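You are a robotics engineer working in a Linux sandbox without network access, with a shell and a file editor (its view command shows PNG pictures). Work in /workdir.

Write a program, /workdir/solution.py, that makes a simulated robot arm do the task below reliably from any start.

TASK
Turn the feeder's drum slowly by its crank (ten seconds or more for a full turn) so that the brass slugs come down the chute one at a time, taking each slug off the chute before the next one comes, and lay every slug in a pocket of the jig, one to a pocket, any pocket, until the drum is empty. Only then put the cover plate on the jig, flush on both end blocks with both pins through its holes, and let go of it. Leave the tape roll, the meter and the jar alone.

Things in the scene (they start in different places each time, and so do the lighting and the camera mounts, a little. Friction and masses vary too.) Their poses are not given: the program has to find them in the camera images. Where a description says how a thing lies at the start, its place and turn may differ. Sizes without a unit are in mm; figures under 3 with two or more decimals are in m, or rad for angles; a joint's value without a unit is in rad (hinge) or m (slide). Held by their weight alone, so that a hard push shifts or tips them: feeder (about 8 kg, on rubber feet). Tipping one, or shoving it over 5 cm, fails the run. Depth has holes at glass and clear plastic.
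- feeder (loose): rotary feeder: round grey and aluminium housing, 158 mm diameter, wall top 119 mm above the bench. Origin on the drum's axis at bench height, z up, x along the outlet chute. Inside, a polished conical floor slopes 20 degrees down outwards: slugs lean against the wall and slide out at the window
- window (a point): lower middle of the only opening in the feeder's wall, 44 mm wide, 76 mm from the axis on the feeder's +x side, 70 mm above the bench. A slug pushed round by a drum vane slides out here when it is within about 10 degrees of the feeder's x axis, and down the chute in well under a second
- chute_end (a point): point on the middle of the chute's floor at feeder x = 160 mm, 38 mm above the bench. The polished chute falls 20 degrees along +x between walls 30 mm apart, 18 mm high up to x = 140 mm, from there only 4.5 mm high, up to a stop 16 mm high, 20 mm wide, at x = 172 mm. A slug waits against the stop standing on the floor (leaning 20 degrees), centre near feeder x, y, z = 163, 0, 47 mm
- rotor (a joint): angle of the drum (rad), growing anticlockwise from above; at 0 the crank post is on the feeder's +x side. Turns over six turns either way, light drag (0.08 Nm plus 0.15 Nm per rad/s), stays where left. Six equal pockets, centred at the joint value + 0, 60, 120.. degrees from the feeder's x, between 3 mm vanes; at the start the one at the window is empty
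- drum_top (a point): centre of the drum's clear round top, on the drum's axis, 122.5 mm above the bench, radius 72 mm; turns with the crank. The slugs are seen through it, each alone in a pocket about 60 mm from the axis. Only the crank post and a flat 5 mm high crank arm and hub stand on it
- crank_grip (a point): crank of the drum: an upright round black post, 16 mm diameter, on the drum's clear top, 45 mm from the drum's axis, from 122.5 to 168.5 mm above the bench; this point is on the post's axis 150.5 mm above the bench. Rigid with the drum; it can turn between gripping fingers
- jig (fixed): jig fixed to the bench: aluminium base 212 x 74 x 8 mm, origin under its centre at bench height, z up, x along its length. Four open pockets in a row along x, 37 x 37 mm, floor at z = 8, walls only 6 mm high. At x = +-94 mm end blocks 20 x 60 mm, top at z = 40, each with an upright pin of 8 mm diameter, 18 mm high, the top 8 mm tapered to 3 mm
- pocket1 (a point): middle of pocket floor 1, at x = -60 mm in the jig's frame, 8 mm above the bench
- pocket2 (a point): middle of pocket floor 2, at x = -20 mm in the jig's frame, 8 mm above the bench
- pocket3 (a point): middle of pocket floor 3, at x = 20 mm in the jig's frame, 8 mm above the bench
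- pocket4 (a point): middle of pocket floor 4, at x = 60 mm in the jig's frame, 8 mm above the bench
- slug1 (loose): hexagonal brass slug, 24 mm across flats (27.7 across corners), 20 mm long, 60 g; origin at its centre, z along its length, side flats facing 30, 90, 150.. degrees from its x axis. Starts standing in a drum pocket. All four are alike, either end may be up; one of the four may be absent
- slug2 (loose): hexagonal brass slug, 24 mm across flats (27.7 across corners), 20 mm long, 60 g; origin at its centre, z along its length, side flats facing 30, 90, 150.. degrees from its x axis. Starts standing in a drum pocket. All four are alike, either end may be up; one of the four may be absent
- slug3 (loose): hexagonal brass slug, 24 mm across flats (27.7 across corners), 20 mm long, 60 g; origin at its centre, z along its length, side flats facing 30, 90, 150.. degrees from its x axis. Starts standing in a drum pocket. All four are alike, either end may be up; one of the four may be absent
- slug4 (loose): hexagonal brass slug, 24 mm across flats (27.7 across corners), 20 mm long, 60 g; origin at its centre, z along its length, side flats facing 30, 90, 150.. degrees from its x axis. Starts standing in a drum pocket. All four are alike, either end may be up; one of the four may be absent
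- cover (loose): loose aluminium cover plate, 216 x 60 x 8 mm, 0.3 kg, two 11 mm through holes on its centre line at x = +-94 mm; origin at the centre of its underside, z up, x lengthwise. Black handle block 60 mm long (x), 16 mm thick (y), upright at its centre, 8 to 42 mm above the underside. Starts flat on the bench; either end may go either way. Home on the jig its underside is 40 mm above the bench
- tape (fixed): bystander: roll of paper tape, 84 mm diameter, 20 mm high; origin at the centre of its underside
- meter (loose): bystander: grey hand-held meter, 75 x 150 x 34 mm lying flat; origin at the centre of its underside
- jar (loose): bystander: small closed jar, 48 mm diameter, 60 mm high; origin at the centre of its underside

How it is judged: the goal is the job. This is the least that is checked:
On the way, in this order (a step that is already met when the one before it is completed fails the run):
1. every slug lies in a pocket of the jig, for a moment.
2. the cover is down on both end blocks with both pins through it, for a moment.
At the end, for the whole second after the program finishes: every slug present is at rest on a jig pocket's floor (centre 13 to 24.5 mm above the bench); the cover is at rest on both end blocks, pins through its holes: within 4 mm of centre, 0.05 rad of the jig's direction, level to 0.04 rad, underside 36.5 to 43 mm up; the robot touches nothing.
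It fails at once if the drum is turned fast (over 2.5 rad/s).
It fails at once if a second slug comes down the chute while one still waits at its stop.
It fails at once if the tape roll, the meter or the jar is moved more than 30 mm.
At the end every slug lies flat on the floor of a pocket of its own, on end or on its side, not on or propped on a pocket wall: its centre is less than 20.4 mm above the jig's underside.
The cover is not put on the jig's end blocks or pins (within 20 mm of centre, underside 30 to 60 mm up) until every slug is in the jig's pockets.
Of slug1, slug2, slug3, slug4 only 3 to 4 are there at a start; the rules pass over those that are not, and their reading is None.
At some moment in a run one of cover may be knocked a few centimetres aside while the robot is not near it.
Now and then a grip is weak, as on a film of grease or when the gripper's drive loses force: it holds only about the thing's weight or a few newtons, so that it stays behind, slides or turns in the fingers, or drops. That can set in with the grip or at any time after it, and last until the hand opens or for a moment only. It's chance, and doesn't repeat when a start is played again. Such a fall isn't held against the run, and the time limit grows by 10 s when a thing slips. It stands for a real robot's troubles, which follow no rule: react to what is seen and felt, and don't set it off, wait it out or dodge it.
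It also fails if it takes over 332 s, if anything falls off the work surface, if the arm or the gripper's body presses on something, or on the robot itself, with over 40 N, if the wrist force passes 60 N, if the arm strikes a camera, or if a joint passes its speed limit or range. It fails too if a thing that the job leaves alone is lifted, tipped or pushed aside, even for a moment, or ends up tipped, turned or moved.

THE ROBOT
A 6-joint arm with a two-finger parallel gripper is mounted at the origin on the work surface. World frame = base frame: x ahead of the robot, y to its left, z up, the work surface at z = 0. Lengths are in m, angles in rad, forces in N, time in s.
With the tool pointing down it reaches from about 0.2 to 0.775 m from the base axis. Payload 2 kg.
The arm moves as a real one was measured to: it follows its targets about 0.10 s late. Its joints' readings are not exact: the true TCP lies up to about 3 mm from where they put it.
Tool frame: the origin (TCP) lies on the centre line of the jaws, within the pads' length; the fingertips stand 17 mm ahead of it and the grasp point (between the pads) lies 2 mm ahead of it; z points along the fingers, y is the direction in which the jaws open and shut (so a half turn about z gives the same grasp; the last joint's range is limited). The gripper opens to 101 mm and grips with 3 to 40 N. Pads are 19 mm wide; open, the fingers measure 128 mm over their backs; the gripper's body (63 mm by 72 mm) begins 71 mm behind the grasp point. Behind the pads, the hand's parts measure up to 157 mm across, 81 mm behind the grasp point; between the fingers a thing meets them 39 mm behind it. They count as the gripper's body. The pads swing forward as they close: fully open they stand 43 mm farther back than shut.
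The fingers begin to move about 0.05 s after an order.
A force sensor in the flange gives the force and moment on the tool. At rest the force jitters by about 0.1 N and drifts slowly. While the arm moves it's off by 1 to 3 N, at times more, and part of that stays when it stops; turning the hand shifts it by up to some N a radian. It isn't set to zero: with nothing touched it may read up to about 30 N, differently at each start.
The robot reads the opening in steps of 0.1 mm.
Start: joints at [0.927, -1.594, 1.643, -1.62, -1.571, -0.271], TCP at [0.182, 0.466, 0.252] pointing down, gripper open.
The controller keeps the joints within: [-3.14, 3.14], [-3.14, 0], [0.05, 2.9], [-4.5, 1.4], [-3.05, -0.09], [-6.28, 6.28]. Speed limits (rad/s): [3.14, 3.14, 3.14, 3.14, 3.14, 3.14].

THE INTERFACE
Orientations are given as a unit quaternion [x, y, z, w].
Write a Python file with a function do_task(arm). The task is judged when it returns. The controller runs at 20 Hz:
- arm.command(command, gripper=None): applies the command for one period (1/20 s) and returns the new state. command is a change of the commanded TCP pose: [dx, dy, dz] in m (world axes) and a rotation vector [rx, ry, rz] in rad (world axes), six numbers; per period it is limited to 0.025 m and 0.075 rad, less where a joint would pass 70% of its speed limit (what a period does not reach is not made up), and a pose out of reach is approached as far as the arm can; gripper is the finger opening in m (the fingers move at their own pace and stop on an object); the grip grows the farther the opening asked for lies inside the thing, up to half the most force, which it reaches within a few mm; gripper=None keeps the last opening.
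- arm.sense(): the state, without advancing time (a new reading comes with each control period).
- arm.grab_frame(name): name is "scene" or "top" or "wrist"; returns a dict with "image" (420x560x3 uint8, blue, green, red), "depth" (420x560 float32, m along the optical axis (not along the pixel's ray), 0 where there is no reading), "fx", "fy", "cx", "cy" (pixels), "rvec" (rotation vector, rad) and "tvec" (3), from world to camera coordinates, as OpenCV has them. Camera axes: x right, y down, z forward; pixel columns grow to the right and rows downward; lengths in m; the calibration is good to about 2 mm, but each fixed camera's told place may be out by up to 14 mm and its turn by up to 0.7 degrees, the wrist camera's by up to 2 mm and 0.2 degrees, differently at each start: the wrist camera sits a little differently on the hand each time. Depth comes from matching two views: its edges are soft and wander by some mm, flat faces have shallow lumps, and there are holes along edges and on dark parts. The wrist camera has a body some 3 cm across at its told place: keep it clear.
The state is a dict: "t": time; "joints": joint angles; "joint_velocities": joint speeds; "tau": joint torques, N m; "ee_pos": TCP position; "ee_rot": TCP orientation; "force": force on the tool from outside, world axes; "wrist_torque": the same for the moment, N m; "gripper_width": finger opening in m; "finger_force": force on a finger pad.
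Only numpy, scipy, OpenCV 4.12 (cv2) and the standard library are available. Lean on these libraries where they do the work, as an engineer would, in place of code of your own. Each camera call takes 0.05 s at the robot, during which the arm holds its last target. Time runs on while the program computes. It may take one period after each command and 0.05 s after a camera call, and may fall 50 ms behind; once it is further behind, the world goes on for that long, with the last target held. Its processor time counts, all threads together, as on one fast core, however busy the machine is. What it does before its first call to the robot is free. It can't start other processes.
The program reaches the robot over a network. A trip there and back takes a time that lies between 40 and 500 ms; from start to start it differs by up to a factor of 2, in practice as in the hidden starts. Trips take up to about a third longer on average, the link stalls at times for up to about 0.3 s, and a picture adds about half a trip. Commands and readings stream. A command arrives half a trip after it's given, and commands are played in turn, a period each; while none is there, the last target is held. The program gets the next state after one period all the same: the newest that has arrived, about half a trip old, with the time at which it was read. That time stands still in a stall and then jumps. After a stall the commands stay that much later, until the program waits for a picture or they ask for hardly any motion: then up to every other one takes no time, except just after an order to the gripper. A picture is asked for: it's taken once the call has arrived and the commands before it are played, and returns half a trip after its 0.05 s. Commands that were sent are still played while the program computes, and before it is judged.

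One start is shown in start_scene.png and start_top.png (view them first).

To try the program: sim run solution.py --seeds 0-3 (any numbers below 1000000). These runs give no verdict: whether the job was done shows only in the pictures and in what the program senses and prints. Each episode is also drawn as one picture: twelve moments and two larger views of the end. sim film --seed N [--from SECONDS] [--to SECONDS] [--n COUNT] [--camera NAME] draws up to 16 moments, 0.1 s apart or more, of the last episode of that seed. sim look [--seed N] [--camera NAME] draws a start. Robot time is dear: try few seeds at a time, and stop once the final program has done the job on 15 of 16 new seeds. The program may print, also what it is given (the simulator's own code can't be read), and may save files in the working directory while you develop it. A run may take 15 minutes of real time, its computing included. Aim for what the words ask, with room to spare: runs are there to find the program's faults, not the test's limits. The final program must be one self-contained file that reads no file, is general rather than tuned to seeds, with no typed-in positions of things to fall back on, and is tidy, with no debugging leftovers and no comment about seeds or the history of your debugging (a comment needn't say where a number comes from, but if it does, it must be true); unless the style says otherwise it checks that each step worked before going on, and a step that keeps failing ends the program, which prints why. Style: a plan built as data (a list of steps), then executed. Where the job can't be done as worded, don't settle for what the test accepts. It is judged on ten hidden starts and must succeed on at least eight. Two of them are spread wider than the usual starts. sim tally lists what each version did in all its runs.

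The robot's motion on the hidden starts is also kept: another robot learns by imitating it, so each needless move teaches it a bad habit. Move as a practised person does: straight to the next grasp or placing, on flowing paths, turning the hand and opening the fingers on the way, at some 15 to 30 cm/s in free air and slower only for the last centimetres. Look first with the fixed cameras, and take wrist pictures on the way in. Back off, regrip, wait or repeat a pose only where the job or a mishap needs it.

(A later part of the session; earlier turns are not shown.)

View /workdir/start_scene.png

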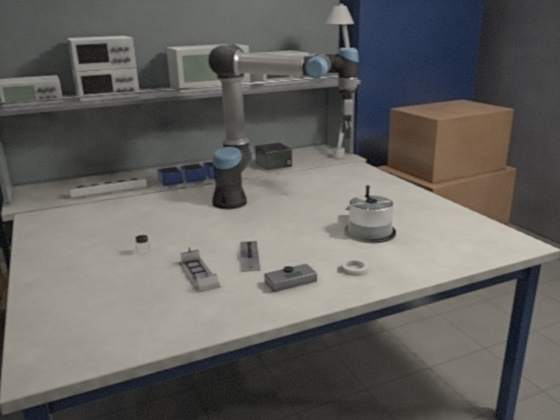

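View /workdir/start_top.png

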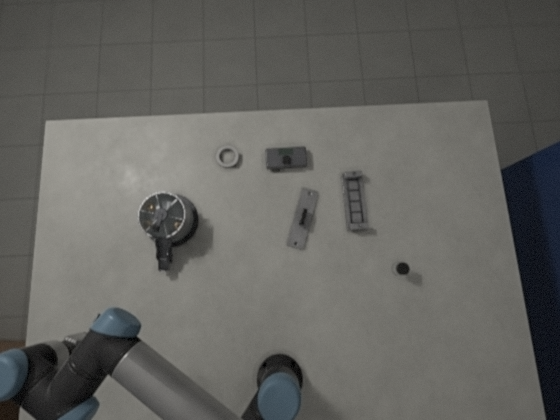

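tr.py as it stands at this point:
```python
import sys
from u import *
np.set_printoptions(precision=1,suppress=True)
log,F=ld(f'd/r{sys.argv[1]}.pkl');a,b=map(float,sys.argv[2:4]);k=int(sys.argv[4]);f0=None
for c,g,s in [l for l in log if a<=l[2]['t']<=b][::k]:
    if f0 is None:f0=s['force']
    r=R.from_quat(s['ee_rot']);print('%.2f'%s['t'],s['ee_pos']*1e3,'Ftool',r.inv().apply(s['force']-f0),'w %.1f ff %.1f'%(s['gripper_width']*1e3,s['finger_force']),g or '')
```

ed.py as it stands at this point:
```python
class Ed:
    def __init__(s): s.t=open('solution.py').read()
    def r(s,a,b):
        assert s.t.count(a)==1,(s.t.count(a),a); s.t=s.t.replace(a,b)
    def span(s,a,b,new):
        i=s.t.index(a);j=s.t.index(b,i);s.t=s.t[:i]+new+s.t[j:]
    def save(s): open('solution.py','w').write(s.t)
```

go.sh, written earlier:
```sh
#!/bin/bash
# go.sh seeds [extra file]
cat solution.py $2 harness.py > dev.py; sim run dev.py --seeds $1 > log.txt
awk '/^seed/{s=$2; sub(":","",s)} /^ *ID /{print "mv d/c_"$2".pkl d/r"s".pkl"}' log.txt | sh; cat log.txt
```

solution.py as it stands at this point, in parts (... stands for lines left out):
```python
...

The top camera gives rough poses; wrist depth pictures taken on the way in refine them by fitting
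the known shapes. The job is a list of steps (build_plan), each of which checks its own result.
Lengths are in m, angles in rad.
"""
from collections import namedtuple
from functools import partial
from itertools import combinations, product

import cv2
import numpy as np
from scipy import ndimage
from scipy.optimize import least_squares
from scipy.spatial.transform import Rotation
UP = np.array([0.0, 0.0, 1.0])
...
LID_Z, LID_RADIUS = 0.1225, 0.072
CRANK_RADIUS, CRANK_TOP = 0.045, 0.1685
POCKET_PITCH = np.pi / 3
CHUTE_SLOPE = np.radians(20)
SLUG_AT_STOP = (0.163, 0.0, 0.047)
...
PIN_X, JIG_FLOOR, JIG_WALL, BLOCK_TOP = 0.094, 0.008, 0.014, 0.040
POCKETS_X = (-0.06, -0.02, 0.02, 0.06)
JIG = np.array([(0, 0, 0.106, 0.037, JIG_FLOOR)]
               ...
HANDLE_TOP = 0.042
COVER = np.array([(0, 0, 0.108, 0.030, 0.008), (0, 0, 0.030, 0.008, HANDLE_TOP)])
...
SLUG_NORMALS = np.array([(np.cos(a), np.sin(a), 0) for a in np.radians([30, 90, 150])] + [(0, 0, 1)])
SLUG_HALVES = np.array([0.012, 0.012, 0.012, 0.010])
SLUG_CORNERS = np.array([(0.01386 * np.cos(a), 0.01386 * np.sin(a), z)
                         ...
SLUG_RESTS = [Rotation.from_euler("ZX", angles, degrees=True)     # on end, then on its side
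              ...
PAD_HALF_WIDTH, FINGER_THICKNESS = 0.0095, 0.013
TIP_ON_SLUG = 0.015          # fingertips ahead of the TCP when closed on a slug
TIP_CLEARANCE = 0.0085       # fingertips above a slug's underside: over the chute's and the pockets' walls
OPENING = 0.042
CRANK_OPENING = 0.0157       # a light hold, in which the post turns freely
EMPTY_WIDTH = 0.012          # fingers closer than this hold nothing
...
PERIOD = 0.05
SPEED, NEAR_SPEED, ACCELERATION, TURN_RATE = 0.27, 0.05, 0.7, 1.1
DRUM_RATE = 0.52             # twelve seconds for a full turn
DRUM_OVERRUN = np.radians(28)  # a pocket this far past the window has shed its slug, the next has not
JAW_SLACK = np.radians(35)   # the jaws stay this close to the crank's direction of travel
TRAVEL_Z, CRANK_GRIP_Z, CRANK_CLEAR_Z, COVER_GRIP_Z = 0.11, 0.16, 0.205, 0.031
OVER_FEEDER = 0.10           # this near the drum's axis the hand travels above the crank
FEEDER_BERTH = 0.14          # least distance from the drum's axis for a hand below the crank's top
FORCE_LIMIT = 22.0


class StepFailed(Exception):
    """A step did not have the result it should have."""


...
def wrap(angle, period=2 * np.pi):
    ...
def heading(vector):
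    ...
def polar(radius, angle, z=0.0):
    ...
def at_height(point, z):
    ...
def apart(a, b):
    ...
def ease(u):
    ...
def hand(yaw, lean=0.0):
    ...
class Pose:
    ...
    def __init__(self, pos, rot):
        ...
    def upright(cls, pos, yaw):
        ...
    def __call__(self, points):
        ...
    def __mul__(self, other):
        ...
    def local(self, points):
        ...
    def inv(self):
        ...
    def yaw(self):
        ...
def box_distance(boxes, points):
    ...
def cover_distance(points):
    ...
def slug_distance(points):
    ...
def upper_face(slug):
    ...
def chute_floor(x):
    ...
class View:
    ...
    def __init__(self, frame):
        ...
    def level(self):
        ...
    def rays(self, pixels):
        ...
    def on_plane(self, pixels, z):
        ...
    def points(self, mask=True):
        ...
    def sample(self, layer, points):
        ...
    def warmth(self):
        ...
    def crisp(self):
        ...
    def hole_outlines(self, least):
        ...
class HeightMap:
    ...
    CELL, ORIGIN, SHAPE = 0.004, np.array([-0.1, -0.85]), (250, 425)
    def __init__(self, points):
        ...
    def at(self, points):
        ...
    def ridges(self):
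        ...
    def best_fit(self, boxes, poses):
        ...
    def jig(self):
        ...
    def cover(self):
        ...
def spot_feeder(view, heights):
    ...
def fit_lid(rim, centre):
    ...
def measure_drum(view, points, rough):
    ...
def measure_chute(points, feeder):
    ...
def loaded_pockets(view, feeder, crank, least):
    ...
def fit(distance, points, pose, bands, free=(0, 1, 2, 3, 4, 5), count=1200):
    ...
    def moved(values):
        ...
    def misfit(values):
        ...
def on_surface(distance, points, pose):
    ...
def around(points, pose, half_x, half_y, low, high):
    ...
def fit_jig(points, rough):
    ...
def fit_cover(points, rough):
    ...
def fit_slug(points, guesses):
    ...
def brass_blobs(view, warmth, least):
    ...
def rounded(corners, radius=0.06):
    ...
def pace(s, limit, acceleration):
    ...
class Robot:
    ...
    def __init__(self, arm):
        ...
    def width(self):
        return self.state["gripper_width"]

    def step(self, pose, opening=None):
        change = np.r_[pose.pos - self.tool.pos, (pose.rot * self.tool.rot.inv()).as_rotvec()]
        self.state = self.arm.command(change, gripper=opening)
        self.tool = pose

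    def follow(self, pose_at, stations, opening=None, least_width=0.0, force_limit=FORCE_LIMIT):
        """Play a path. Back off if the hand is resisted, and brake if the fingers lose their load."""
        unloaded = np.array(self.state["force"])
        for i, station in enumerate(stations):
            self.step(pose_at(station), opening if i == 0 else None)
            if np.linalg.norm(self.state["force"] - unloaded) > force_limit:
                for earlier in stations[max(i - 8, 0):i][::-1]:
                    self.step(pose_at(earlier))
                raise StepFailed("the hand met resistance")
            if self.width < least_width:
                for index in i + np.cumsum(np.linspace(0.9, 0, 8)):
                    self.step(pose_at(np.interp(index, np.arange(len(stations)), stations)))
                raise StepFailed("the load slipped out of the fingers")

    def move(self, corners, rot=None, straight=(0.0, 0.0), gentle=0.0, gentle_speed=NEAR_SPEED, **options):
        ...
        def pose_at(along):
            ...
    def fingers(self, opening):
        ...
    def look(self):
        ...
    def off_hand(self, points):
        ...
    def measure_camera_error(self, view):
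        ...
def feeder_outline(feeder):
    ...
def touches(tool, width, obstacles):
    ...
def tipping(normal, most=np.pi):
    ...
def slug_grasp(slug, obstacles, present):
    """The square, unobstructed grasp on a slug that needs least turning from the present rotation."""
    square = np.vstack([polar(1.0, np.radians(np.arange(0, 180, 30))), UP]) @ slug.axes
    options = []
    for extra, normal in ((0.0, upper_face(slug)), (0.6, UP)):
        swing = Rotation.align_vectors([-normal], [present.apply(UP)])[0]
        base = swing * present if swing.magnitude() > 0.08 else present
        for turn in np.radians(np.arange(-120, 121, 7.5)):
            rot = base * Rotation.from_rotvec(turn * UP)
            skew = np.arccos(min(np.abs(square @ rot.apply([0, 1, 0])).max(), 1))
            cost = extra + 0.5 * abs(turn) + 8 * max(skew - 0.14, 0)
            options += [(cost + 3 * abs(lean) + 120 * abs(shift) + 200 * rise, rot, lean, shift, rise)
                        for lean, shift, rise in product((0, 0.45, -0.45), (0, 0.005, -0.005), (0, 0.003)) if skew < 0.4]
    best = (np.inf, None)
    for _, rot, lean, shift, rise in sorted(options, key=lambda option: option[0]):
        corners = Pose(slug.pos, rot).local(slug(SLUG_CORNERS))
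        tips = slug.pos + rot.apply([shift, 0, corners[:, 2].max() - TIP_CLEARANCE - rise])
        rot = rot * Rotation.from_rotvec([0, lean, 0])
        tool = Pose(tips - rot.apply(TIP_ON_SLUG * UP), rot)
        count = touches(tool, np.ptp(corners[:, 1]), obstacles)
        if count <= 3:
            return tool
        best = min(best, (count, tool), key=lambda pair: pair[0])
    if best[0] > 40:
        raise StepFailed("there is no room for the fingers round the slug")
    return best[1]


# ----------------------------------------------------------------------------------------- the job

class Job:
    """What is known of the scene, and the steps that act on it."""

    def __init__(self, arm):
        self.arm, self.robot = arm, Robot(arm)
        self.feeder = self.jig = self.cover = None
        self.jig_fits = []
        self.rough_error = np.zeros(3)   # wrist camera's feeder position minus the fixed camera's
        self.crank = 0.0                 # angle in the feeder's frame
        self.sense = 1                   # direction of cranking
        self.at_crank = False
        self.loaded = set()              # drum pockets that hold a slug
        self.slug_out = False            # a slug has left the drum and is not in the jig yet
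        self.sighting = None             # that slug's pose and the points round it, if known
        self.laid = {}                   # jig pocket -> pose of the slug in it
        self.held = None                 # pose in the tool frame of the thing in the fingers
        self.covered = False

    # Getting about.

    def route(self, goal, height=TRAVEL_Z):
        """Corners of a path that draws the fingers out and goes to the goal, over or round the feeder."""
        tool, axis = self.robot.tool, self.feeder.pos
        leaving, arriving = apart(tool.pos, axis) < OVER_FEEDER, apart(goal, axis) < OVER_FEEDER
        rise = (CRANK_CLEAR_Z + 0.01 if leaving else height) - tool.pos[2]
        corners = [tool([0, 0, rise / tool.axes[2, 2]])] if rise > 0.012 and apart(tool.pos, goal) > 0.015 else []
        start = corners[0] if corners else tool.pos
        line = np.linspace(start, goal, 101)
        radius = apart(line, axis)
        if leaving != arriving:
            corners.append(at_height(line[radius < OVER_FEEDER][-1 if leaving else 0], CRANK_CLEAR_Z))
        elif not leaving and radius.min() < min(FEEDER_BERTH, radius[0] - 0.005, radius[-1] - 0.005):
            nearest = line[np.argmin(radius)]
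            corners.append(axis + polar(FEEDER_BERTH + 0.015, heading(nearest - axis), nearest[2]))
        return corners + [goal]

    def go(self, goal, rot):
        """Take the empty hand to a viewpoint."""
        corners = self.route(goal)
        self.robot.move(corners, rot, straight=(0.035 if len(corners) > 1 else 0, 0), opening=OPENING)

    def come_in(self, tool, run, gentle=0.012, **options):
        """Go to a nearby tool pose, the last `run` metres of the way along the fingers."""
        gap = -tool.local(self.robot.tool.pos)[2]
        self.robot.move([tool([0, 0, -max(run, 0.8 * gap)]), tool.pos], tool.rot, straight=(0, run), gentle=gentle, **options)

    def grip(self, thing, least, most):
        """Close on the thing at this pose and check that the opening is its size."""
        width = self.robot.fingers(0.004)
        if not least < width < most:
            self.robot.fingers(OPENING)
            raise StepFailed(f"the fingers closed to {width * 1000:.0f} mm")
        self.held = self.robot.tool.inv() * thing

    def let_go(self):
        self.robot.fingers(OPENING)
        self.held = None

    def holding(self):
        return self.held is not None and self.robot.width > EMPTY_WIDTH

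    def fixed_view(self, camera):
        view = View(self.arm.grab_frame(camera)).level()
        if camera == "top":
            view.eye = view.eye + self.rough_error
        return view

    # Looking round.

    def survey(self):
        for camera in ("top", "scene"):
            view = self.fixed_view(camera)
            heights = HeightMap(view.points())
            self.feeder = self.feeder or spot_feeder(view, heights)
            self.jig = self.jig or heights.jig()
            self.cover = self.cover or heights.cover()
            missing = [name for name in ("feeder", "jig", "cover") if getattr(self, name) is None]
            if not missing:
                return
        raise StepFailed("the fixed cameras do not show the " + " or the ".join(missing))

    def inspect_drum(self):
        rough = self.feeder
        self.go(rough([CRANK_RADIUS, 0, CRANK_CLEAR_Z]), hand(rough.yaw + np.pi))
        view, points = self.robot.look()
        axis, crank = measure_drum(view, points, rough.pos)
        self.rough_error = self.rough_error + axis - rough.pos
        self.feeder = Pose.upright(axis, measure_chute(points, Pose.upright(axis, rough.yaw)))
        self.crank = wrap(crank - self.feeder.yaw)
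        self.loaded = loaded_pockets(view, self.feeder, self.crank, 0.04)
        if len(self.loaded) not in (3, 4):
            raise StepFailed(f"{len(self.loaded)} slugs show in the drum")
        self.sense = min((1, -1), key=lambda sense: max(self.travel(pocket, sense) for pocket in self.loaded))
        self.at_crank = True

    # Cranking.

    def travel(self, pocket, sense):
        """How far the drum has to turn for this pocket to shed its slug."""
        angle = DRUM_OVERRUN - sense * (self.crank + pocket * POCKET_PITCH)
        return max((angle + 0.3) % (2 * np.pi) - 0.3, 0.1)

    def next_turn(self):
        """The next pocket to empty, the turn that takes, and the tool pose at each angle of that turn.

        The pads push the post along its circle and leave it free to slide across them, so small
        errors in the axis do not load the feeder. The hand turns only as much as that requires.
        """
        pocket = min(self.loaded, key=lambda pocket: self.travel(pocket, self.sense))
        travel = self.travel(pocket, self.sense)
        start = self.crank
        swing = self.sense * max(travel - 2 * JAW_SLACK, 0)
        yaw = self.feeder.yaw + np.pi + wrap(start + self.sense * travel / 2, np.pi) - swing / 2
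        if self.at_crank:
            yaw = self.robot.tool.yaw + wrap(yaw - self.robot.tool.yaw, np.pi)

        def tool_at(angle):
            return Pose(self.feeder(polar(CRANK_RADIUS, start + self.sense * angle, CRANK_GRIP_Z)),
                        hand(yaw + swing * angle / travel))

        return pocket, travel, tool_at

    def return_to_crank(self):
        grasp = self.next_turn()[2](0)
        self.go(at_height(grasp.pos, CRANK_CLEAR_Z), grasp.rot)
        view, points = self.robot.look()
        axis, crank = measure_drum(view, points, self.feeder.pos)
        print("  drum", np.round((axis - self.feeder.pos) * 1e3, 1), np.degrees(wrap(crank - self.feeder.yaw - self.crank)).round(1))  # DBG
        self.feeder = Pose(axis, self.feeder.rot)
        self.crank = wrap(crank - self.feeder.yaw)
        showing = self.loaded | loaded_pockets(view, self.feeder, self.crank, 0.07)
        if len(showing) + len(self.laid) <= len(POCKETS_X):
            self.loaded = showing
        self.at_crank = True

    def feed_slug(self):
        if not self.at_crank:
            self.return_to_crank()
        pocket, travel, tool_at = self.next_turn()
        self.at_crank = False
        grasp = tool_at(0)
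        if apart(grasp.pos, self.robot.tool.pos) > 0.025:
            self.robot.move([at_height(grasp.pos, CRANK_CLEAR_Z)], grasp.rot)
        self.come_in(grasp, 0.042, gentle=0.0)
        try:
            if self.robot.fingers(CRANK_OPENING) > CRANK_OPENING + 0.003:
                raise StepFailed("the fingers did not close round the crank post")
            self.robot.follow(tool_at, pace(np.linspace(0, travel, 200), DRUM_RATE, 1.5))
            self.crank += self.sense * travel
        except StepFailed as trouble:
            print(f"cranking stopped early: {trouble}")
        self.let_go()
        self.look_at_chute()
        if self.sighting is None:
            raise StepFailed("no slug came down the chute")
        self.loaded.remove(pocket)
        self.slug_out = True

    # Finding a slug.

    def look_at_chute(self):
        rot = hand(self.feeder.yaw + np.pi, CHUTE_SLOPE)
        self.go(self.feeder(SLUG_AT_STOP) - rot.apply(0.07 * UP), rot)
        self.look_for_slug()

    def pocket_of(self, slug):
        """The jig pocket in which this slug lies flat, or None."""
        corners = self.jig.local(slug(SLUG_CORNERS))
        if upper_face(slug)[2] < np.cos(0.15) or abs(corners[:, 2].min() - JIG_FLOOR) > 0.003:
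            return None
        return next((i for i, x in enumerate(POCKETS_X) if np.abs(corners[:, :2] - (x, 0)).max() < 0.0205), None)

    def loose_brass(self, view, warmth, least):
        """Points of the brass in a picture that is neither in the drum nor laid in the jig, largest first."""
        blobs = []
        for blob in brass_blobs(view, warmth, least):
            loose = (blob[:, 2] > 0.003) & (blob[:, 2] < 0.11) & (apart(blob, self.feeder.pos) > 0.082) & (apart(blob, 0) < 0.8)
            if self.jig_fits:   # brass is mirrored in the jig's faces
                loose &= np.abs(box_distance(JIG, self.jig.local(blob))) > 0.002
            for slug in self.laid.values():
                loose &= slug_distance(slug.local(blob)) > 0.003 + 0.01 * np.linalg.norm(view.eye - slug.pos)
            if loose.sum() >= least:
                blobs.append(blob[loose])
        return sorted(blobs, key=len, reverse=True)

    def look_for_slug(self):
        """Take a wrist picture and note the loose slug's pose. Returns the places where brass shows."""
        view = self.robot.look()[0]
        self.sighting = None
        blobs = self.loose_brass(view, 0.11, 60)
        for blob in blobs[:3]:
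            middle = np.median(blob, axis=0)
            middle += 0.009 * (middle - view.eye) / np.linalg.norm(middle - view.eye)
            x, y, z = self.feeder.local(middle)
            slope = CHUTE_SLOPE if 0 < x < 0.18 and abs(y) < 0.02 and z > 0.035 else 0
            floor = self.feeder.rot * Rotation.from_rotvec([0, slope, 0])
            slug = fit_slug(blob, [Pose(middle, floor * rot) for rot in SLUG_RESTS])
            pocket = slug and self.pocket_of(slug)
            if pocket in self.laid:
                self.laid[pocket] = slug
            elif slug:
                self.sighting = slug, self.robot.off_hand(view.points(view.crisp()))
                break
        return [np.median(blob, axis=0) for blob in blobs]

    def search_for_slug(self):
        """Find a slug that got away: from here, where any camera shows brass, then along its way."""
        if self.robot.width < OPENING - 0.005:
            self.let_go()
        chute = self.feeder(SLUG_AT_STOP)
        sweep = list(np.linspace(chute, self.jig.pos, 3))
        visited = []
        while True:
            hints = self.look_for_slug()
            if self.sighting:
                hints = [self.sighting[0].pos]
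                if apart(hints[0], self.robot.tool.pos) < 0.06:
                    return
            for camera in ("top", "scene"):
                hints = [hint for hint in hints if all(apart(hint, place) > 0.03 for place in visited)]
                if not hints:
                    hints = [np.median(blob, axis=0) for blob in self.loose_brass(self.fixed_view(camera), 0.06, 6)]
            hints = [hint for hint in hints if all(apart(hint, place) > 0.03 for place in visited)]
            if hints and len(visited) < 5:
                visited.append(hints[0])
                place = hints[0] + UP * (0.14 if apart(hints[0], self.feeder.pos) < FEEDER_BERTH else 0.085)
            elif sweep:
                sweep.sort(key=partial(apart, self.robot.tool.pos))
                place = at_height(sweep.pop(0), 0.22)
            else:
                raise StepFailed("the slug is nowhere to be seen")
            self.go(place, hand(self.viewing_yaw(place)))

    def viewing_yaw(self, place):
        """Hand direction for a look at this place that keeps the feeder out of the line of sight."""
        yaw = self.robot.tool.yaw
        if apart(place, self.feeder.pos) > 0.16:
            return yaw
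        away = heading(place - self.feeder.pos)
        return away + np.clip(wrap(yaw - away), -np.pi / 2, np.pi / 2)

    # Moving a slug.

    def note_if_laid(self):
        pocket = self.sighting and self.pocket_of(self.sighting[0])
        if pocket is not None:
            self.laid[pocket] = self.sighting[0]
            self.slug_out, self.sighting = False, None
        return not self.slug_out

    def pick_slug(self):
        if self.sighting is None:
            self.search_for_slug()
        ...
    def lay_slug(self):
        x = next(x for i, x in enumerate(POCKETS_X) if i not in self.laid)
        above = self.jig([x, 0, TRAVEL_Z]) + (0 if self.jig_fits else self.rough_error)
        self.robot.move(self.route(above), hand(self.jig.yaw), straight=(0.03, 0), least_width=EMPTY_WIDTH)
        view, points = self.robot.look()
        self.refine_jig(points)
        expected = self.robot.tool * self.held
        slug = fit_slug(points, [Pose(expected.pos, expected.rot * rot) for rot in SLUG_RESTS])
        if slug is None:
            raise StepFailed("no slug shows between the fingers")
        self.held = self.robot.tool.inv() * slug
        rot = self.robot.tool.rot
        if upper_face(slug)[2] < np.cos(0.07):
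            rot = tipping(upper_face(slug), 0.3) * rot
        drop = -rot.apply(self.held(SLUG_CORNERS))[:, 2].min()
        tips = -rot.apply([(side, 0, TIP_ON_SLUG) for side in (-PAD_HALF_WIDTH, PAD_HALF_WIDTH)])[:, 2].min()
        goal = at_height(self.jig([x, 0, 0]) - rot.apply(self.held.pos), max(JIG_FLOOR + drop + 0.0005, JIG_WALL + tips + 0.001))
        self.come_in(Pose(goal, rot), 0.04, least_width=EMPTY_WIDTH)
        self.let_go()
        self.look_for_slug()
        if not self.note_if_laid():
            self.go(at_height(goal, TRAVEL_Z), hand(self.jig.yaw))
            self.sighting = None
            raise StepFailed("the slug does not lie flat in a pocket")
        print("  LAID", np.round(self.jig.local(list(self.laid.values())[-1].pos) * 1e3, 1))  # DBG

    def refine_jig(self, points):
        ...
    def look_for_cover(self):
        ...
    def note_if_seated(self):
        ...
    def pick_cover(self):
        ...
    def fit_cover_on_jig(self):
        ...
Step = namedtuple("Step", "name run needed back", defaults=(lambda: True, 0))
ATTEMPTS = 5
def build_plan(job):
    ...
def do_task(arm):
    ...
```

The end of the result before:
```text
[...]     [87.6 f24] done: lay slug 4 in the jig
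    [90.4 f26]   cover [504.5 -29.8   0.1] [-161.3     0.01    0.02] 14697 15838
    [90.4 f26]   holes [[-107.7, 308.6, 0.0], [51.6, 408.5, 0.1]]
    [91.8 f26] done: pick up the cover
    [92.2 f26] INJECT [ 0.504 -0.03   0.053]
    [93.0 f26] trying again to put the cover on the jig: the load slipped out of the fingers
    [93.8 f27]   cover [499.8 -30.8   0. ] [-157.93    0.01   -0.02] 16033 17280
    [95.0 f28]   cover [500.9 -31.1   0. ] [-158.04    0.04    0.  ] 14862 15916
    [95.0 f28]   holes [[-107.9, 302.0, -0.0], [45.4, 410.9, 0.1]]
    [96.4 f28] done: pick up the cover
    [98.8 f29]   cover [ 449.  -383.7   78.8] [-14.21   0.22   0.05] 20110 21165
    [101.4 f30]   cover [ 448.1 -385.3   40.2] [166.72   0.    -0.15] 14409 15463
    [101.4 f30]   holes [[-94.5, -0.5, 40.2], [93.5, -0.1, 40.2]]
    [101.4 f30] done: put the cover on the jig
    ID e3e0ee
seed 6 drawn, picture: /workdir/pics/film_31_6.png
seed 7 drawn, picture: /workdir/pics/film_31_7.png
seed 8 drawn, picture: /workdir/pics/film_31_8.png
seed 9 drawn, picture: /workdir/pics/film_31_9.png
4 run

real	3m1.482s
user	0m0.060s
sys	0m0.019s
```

```bash
cd /workdir; python3 tr.py 7 11.5 12.6 1; echo; python3 tr.py 7 40.1 41 1
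```

```text
11.64 [400.1 303.2  59.6] Ftool [0. 0. 0.] w 27.4 ff 1.6 
11.70 [400.1 303.2  59.6] Ftool [-0.   0.1  0. ] w 27.4 ff 1.5 
11.74 [400.1 303.2  59.6] Ftool [-0.5  0.3  0.2] w 27.4 ff 1.5 
11.80 [400.1 303.2  59.6] Ftool [ 0.   0.4 -0. ] w 27.4 ff 1.5 
11.85 [400.1 303.2  59.6] Ftool [-0.1  0.6  0.2] w 27.4 ff 1.5 
11.90 [400.1 303.2  59.6] Ftool [-0.3 -0.1  0. ] w 27.4 ff 1.5 
11.93 [400.1 303.2  59.6] Ftool [0.  0.  0.2] w 27.4 ff 1.5 
11.93 [400.1 303.2  59.6] Ftool [0.  0.  0.2] w 27.4 ff 1.5 
12.05 [399.7 303.3  60.3] Ftool [-0.7 -0.1  0.5] w 27.4 ff 1.4 
12.10 [399.2 303.5  61.8] Ftool [-0.6 -0.4  1.2] w 27.4 ff 1.2 
12.15 [398.2 303.7  64.4] Ftool [-1.2 -0.1  0.9] w 27.2 ff 1.3 
12.19 [397.1 304.2  67.8] Ftool [-0.4 -0.5  0.9] w 27.1 ff 1.4 
12.25 [394.9 305.   74.3] Ftool [-0.5 -0.6  0.3] w 22.3 ff 0.0 
12.30 [392.7 305.7  81. ] Ftool [-1.6 -0.6 -0.2] w 12.3 ff 0.0 
12.35 [390.6 305.6  88. ] Ftool [-1.9 -1.1 -0.6] w 4.5 ff 0.0 
12.38 [389.3 304.4  92.3] Ftool [-2.5 -1.1 -0.6] w 4.1 ff 0.0 
12.45 [387.4 298.7  99.6] Ftool [-1.8 -0.9 -1.7] w 4.1 ff 0.0 
12.50 [386.7 291.4 103.8] Ftool [-3.  -1.5 -1.6] w 4.1 ff 0.0 
12.54 [386.5 283.7 106.3] Ftool [-2.2 -1.4 -0. ] w 4.1 ff 0.0 
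12.59 [386.7 273.  108.4] Ftool [-1.5 -0.2  0.4] w 4.1 ff 0.0 

40.12 [ 471.5 -328.8  109.4] Ftool [0. 0. 0.] w 25.9 ff 17.9 
40.17 [ 471.5 -328.9  108.4] Ftool [-0.2 -0.3 -0.5] w 25.9 ff 17.9 
40.23 [ 471.3 -329.2  105.5] Ftool [-0. -0. -1.] w 25.9 ff 17.9 
40.27 [ 471.2 -329.6  101.3] Ftool [-0.9  0.5 -1.2] w 25.9 ff 17.9 
40.32 [ 471.  -329.9   96.4] Ftool [-0.6  1.3 -0.8] w 25.9 ff 17.9 
40.38 [ 470.9 -330.2   87.7] Ftool [ 0.4  1.8 -0.9] w 25.9 ff 17.9 0.029938000000000003
40.42 [ 470.8 -330.3   78.8] Ftool [-1.6  1.7 -0.1] w 25.9 ff 17.9 
40.48 [ 470.6 -330.3   69.5] Ftool [-0.4  0.5 -0.4] w 29.0 ff 0.0 
40.52 [ 470.5 -330.2   61.1] Ftool [-0.3  1.2  0.6] w 29.9 ff 0.0 0.004
40.57 [ 470.4 -330.2   55.2] Ftool [-0.2  0.4  0.6] w 29.9 ff 0.0 
40.62 [ 470.4 -330.1   48.8] Ftool [-0.6  0.6 -0.5] w 26.9 ff 0.0 
40.67 [ 470.4 -330.1   44.9] Ftool [-0.5  1.1 -0.3] w 20.7 ff 0.0 
40.73 [ 471.3 -330.9   43.4] Ftool [ -7.   -6.9 -54.3] w 18.3 ff 27.3
```

```bash
cd /workdir; python3 - <<'E'
from ed import *
e=Ed()
e.span('    def follow(','    def move(','''    def follow(self, pose_at, stations, opening=None, carrying=False, force_limit=FORCE_LIMIT):
        """Play a path. Back off if the hand is resisted, and stop if the fingers lose their load."""
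        unloaded, width = np.array(self.state["force"]), self.width
        for i, station in enumerate(stations):
            self.step(pose_at(station), opening if i == 0 else None)
            resisted = np.linalg.norm(self.state["force"] - unloaded) > force_limit
            lost = carrying and (self.state["finger_force"] < 0.2 or self.width < width - 0.005)
            if not (resisted or lost):
                continue
            if self.tool.pos[2] < TRAVEL_Z and pose_at(stations[-1]).pos[2] < pose_at(0).pos[2] - 0.02:
                self.recoil()
            elif resisted:
                for earlier in stations[max(i - 8, 0):i][::-1]:
                    self.step(pose_at(earlier))
            else:
                for index in i + np.cumsum([0.7, 0.5, 0.3, 0.15, 0.05, 0, 0]):
                    self.step(pose_at(np.interp(index, np.arange(len(stations)), stations)))
            raise StepFailed("the hand met resistance" if resisted else "the load slipped out of the fingers")

    def recoil(self):
        """Pull a descending hand up sharply: the arm lags, and would otherwise run on into what is below."""
        for rise in (0.012, 0.008, 0.005, 0.003, 0.002, 0.001, 0, 0):
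            self.step(Pose(self.tool(-rise * UP), self.tool.rot))

''')
e.t=e.t.replace('least_width=EMPTY_WIDTH','carrying=True')
e.span('    def come_in(','    def let_go','''    def come_in(self, tool, run, gentle=0.015, force_limit=10.0, **options):
        """Go to a nearby tool pose, the last `run` metres of the way along the fingers."""
        gap = -tool.local(self.robot.tool.pos)[2]
        self.robot.move([tool([0, 0, -max(run, 0.8 * gap)]), tool.pos], tool.rot, straight=(0, run),
                        gentle=gentle, force_limit=force_limit, **options)

    def grip(self, thing, least, most):
        """Close on the thing at this pose; check that the opening is its size and that the grip is firm."""
        for _ in range(3):
            width = self.robot.fingers(0.004)
            force = self.robot.state["finger_force"]
            if least < width < most and force > FIRM_GRIP:
                self.held = self.robot.tool.inv() * thing
                return
            self.let_go()
            if not least < width < most:
                raise StepFailed(f"the fingers closed to {width * 1000:.0f} mm")
            print(f"the grip was weak ({force:.1f} N)")
        raise StepFailed("the grip stays weak")

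''')
e.r('\n# Motion.','FIRM_GRIP = 6.0              # N on a pad\n\n# Motion.')
e.r('FORCE_LIMIT = 22.0','FORCE_LIMIT = 25.0           # N, change since the start of a move')
e.span('    def search_for_slug','    def viewing_yaw','''    def search_for_slug(self):
        """Find a slug that got away: from here, where any camera shows brass, then along its way.

        Ends with the hand above the slug, once two pictures in a row show it in the same place.
        """
        if self.held:
            self.let_go()
        sweep = list(np.linspace(self.feeder(SLUG_AT_STOP), self.jig.pos, 3))
        visited, last = [], None
        hints = self.look_for_slug()
        for _ in range(12):
            if self.sighting:
                slug = self.sighting[0]
                offset = self.robot.tool.local(slug.pos)
                above = apart(offset, 0) < 0.05 and offset[2] > 0.04
                if above and last and np.linalg.norm(slug.pos - last.pos) < 0.004:
                    return
                last = slug
                if not above and apart(slug.pos, self.feeder(SLUG_AT_STOP)) < 0.01:
                    self.go_to_chute()
                elif not above:
                    self.go_to_view(slug.pos, 0.1)
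            else:
                place = next((hint for hint in chain(hints, self.brass_in_fixed_views())
                              if all(apart(hint, seen) > 0.03 for seen in visited)), None)
                if place is not None:
                    visited.append(place)
                    self.go_to_view(place, 0.1)
                elif sweep:
                    sweep.sort(key=partial(apart, self.robot.tool.pos))
                    self.go_to_view(sweep.pop(0), 0.2)
                else:
                    break
            hints = self.look_for_slug()
        self.sighting = None
        raise StepFailed("the slug is nowhere to be seen")

    def brass_in_fixed_views(self):
        for camera in ("top", "scene"):
            for blob in self.loose_brass(self.fixed_view(camera), 0.06, 6):
                yield np.median(blob, axis=0)

''')
e.span('    def viewing_yaw','    # Moving a slug','''    def go_to_view(self, place, height):
        """Go above a place, with the hand turned so that the feeder does not hide it."""
        yaw, away = self.robot.tool.yaw, heading(place - self.feeder.pos)
        goal = place + height * UP
        if apart(place, self.feeder.pos) < FEEDER_BERTH:
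            yaw = away + np.clip(wrap(yaw - away), -np.pi / 2, np.pi / 2)
            goal[2] = max(goal[2], 0.15)
        self.go(goal, hand(yaw))

''')
e.r('''        self.look_at_chute()
''','''        self.go_to_chute()
        self.look_for_slug()
''')
e.r('''rot.apply(0.07 * UP), rot)
        self.look_for_slug()
''','''rot.apply(0.07 * UP), rot)
''')
e.r('def look_at_chute','def go_to_chute')
e.r('import combinations','import chain, combinations')
e.save()
E
cat > flt.sh <<'E'
grep -v -e pockets -e ' drum \[' -e ' jig \[' -e ' camera ' -e 'done: [cfl]' -e drawn -e ' ID ' | sed 's/array//g; s/  */ /g; s/(forces.*limit)//'
E
time bash go.sh 6-8 fault.py | sh flt.sh
```

```text
seed 6: ran (79.01 s, 3.48 s of it while the program computed)
 peaks : {'wrist_N': 13.69, 'joint_speed': 0.44}
 printed:
 [10.7 f2] slug 973 0.91 (([345.9, 330.4, 48. ]), ([-143.9, 18.7, 10.4]))
 [10.7 f2] grasp [-0. -0. 13.1] [0. 0. 0.]
 [12.0 f2] done: pick up slug 1
 [12.2 f2] INJECT [0.341 0.33 0.062]
 [12.8 f2] trying again to lay slug 1 in the jig: the load slipped out of the fingers
 [13.7 f3] slug 684 0.92 (([346.1, 329.4, 48.1]), ([-163.9, 20.1, 4.3]))
 [14.0 f4] slug 680 0.93 (([345.8, 329.9, 48.3]), ([-168.4, 18.4, 2.2]))
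 [14.0 f4] grasp [ 0. -0. 13.2] [0. 0. 0.]
 [15.6 f4] done: pick up slug 1
 [18.7 f5] slug 1600 0.93 (([ 484.6, -203.9, 96.4]), ([-172.9, -0.2, 0.9]))
 [20.1 f6] slug 1698 0.93 (([ 481.3, -210.5, 18.1]), ([-171.4, -0.1, 1.2]))
 [20.1 f6] LAID [-59.8 -0.7 18.1]
 [29.7 f8] slug 963 0.94 (([344.3, 327.3, 47.4]), ([-145.8, 16.9, 11.5]))
 [29.7 f8] grasp [-0. -0. 13.] [0. 0. 0.]
 [31.1 f8] done: pick up slug 2
 [31.5 f8] INJECT [0.337 0.327 0.068]
 [32.0 f8] trying again to lay slug 2 in the jig: the load slipped out of the fingers
 [32.8 f9] slug 631 0.95 (([272.1, 268.6, 11.8]), ([173.3, -0.1, 89.1]))
 [33.9 f10] slug 658 0.95 (([272.3, 268.6, 11.8]), ([172. , 1.8, 88.7]))
 [33.9 f10] grasp [ 0. -0. 11.1] [7. 0. 0.]
 [35.4 f10] done: pick up slug 2
 [38.7 f11] slug 1194 0.95 (([ 521.8, -212.4, 98.9]), ([178.9, -1.4, 89.6]))
 [40.4 f12] slug 1497 0.96 (([ 521.1, -209. , 19.9]), ([179.4, -0.5, 91.2]))
 [40.4 f12] LAID [-20. 1.7 19.9]
 [52.1 f14] slug 965 0.94 (([344.2, 328.1, 47.4]), ([-137.2, 16.6, 11.7]))
 [52.1 f14] grasp [ 0. -0. 13.3] [0. 0. 0.]
 [53.4 f14] done: pick up slug 3
 [54.3 f14] trying again to lay slug 3 in the jig: the load slipped out of the fingers
 [55.2 f15] slug 644 0.89 (([344.3, 327.3, 47.6]), ([-141.1, 14.6, 10. ]))
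 [55.5 f16] slug 647 0.89 (([343.9, 327. , 47.4]), ([-144.5, 15.5, 9.6]))
 [55.5 f16] grasp [ 0. -0. 13.1] [0. 0. 0.]
 [56.8 f16] done: pick up slug 3
 [58.5 f16] INJECT [0.437 0.066 0.11 ]
 [59.1 f16] trying again to lay slug 3 in the jig: the load slipped out of the fingers
 [59.9 f17] slug 714 0.95 (([516.3, -27.3, 10.2]), ([-138.3, -0.1, 1. ]))
 [60.0 f18] slug 706 0.95 (([516.3, -27.4, 10.1]), ([-143.2, 0.1, 0.4]))
 [60.1 f18] grasp [ 0. 0. 12.7] [0. 0. 0.]
 [61.7 f18] done: pick up slug 3
 [63.5 f19] slug 1618 0.94 (([ 562.4, -211.4, 97. ]), ([-136.8, -3.4, -2.1]))
 [65.0 f20] slug 1652 0.93 (([ 560.9, -211.9, 18.1]), ([-141.9, 0.3, 0.1]))
 [65.0 f20] LAID [19.9 -0.3 18.1]
 [67.4 f22] cover [420.6 10.7 -0. ] [-146.89 0.01 -0.24] 14482 15534
 [67.4 f22] holes [[-203.2, 165.8, -0.0], [-48.1, 272.2, -0.0]]
 [68.8 f22] done: pick up the cover
 [69.8 f22] trying again to put the cover on the jig: the load slipped out of the fingers
 [70.7 f23] cover [418.8 12.3 -0.1] [-146.79 -0.02 0.18] 12152 13156
 [71.6 f24] cover [419.5 12.1 -0. ] [-146.74 0.07 -0.1 ] 14754 15877
 [71.6 f24] holes [[-204.1, 167.0, -0.1], [-49.4, 273.7, 0.1]]
 [73.1 f24] done: pick up the cover
 [75.1 f25] cover [ 540.7 -210.5 78.7] [-1.05 0.23 -0.09] 19932 20927
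 [77.6 f26] cover [ 541.4 -211. 40.1] [178.24 0.01 0.21] 14460 15534
 [77.6 f26] holes [[-93.7, 0.8, 40.1], [94.3, -0.5, 40.1]]
 [77.6 f26] done: put the cover on the jig
seed 7: ran (85.53 s, 2.42 s of it while the program computed)
 peaks : {'wrist_N': 14.11, 'joint_speed': 0.47}
 printed:
 [10.1 f2] slug 1025 0.93 (([404.9, 301.5, 47.1]), ([-164.5, 17.3, 12.7]))
 [10.1 f2] grasp [-0. -0. 13.2] [0. 0. 0.]
 [12.0 f2] the grip was weak (5.3 N)
 [12.5 f2] done: pick up slug 1
 [12.6 f2] INJECT [0.401 0.303 0.06 ]
 [13.1 f2] trying again to lay slug 1 in the jig: the load slipped out of the fingers
 [13.9 f3] slug 1178 0.96 (([404.6, 301.6, 47.2]), ([-169.5, 17. , 10.9]))
 [14.2 f4] slug 1183 0.96 (([404.5, 301.6, 47.1]), ([-164.5, 16.4, 10.8]))
 [14.2 f4] grasp [ 0. -0. 13.3] [0. 0. 0.]
 [15.3 f4] done: pick up slug 1
 [18.8 f5] slug 1714 0.9 (([ 436.7, -328.6, 96.1]), ([-149.3, 0.9, -0.1]))
 [20.3 f6] slug 1627 0.95 (([ 431.3, -330.1, 18.2]), ([-149.5, 1. , 0.5]))
 [20.3 f6] LAID [-60.3 -0.7 18.2]
 [29.9 f8] slug 1016 0.92 (([404.8, 301.6, 47.1]), ([-165. , 17.7, 10.7]))
 [30.0 f8] grasp [ 0. 0. 13.2] [0. 0. 0.]
 [31.3 f8] done: pick up slug 2
 [34.8 f9] slug 1708 0.88 (([ 472.3, -327. , 96.3]), ([-151.5, 0.8, 0. ]))
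 [35.2 f9] INJECT [ 0.471 -0.33 0.095]
 [35.7 f9] trying again to lay slug 2 in the jig: the load slipped out of the fingers
 [36.5 f10] slug 1060 0.9 (([ 473.9, -326. , 18. ]), ([-150.4, 1. , 1. ]))
 [36.7 f11] slug 1066 0.91 (([ 474.1, -326.2, 18. ]), ([-149.2, 1.4, 0.7]))
 [36.7 f11] done: pick up slug 2
 [48.4 f13] slug 990 0.91 (([404.1, 299.9, 47. ]), ([-169.2, 19. , 10.2]))
 [48.4 f13] grasp [-0. 0. 13.1] [0. 0. 0.]
 [49.7 f13] done: pick up slug 3
 [53.2 f14] slug 1663 0.91 (([ 512.6, -326.5, 96.4]), ([-147.8, 0.6, 1.7]))
 [54.6 f15] slug 1576 0.93 (([ 511.8, -328.5, 18. ]), ([-150.9, 0.6, 1.1]))
 [54.7 f15] LAID [20. -0.4 18. ]
 [64.1 f17] slug 1004 0.94 (([404.8, 299.4, 47.2]), ([-178.6, 19.2, 7.7]))
 [64.1 f17] grasp [-0. 0. 13.4] [7. 0. 0.]
 [65.4 f17] done: pick up slug 4
 [67.4 f17] INJECT [ 0.483 -0.066 0.11 ]
 [67.9 f17] trying again to lay slug 4 in the jig: the load slipped out of the fingers
 [68.6 f18] slug 788 0.86 (([ 555.7, -155.8, 12. ]), ([170.4, 1.4, 100.6]))
 [68.9 f19] slug 789 0.92 (([ 554.8, -154. , 11.9]), ([-93.7, -1.6, 88.6]))
 [68.9 f19] grasp [ 0. -0. 11.5] [ 0. -5. -1.]
 [70.5 f19] done: pick up slug 4
 [72.3 f20] slug 1672 0.92 (([ 552.9, -326.4, 97.8]), ([-89.9, -0.3, 93.4]))
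 [73.9 f21] slug 1509 0.97 (([ 551.4, -327.1, 19.9]), ([-88.7, -0.5, 90.4]))
 [73.9 f21] LAID [59.6 0.1 19.9]
 [76.9 f23] cover [400.7 112.3 -0.1] [-175.79 0.01 0. ] 14415 15536
 [76.9 f23] holes [[-175.7, 437.7, -0.1], [12.1, 447.5, -0.1]]
 [78.4 f23] done: pick up the cover
 [78.4 f23] INJECT [0.401 0.112 0.031]
 [78.9 f23] trying again to put the cover on the jig: the load slipped out of the fingers
 [81.5 f24] cover [ 491.6 -327.3 73.7] [ 1.43 -0.07 0.28] 19062 20195
 [84.1 f25] cover [ 492.1 -328.1 39.8] [-179.02 -0.02 0.15] 14446 15557
 [84.1 f25] holes [[-93.7, 0.8, 39.9], [94.3, 0.1, 39.8]]
 [84.1 f25] done: put the cover on the jig
seed 8: ran (92.47 s, 3.02 s of it while the program computed)
 peaks : {'wrist_N': 14.96, 'joint_speed': 0.42}
 printed:
 [9.9 f2] slug 934 0.93 (([340.5, 333.1, 47.4]), ([-104.9, 8.7, 17.4]))
 [10.0 f2] grasp [-0. -0. 13.3] [0. 0. 0.]
 [11.3 f2] done: pick up slug 1
 [12.0 f2] INJECT [0.331 0.331 0.075]
 [12.7 f2] trying again to lay slug 1 in the jig: the load slipped out of the fingers
 [13.9 f3] slug 728 0.99 (([357.3, 243.7, 11.8]), ([166.6, 1.5, 90.7]))
 [14.9 f4] slug 658 0.94 (([357.9, 243. , 11.8]), ([163.6, -1.5, 89.2]))
 [14.9 f4] grasp [-0. -0. 11.2] [23. 0. 0.]
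 [16.6 f4] done: pick up slug 1
 [19.7 f5] slug 1182 0.91 (([ 352.8, -253.6, 98. ]), ([-177.8, -57.2, 90. ]))
 [21.5 f6] slug 1325 0.98 (([ 355.6, -254.4, 19.7]), ([-177.4, -0.5, 90. ]))
 [21.5 f6] LAID [-60. -0.8 19.7]
 [31.4 f8] slug 949 0.94 (([340.7, 333.3, 47.6]), ([-162.4, 20.2, 2.5]))
 [31.4 f8] grasp [-0. -0. 13.3] [0. 0. 0.]
 [32.7 f8] done: pick up slug 2
 [35.9 f9] slug 1567 0.88 (([ 396.7, -249.7, 96. ]), ([-134.5, -0.3, 0.4]))
 [36.2 f9] INJECT [ 0.395 -0.251 0.106]
 [36.8 f9] trying again to lay slug 2 in the jig: the load slipped out of the fingers
 [37.4 f10] slug 873 0.94 (([ 397. , -244.6, 22.3]), ([169.9, 1. , 69.6]))
 [37.8 f11] slug 870 0.94 (([ 396.9, -244.6, 22.4]), ([168. , 0.5, 67.8]))
 [37.8 f11] grasp [-5. 0. 11.5] [-67. 22. 2.]
 [40.1 f11] done: pick up slug 2
 [42.1 f12] slug 1702 0.91 (([ 390. , -250.3, 96.8]), ([ 95.7, -62.5, 95.7]))
 [43.8 f13] slug 1418 0.97 (([ 395.2, -250.9, 19.9]), ([-79.7, -1. , 89.2]))
 [43.9 f13] LAID [-20.3 -0. 19.9]
 [55.6 f15] slug 974 0.93 (([339.9, 329.8, 47. ]), ([-133.7, 16.6, 10.2]))
 [55.7 f15] grasp [ 0. -0. 13.3] [0. 0. 0.]
 [57.1 f15] done: pick up slug 3
 [60.4 f16] slug 1742 0.89 (([ 436.3, -245.8, 95.9]), ([-142.2, 1. , -0.1]))
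 [60.9 f16] INJECT [ 0.435 -0.25 0.079]
 [61.5 f16] trying again to lay slug 3 in the jig: the load slipped out of the fingers
 [62.2 f17] slug 1098 0.93 (([ 438.5, -245. , 18. ]), ([-139.2, 0.5, 0.3]))
 [62.5 f18] slug 1099 0.93 (([ 438.4, -245.1, 18. ]), ([-141.5, -0.1, 0.7]))
 [62.5 f18] done: pick up slug 3
 [72.0 f20] slug 933 0.95 (([339.7, 330. , 46.9]), ([-135.1, 17.2, 10.6]))
 [72.1 f20] grasp [ 0. 0. 13.5] [0. 0. 0.]
 [73.4 f20] done: pick up slug 4
 [76.7 f21] slug 1702 0.87 (([ 476.4, -243.5, 95.9]), ([-113.9, -1.3, -0.4]))
 [78.1 f22] slug 1511 0.95 (([ 475.2, -244.9, 17.8]), ([-145.1, 0.3, 0.5]))
 [78.2 f22] LAID [59.9 -0.2 17.8]
 [80.4 f24] cover [545.9 -30.3 -0.1] [161.51 0.05 0.1 ] 15051 16226
 [80.4 f24] holes [[60.5, 244.9, -0.2], [233.6, 171.6, 0.0]]
 [81.8 f24] done: pick up the cover
 [83.9 f25] cover [ 415.9 -247. 78.2] [ 3.71 -0.07 0.33] 19948 21035
 [84.4 f25] INJECT [ 0.415 -0.252 0.092]
 [85.0 f25] trying again to put the cover on the jig: the load slipped out of the fingers
 [85.6 f26] cover [ 415.8 -243.8 78.1] [ 0.76 -0.03 -0.02] 15658 18205
 [86.4 f26] trying again to put the cover on the jig: the hand met resistance
 [87.0 f27] cover [ 415.6 -242.3 78.2] [-0.16 -0.04 -0.04] 15566 18023
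 [87.9 f27] trying again to put the cover on the jig: the hand met resistance
 [88.6 f28] cover [ 415.6 -241.2 78.1] [-0.81 0.19 1.13] 15255 17878
 [89.3 f28] trying again to put the cover on the jig: the hand met resistance
 [90.2 f29] cover [ 415.4 -241. 77.9] [-0.55 0.31 1.97] 15360 17891
 [91.1 f29] giving up: could not put the cover on the jig in 5 attempts: the hand met resistance
3 run

real	4m0.796s
user	0m0.072s
sys	0m0.039s
```

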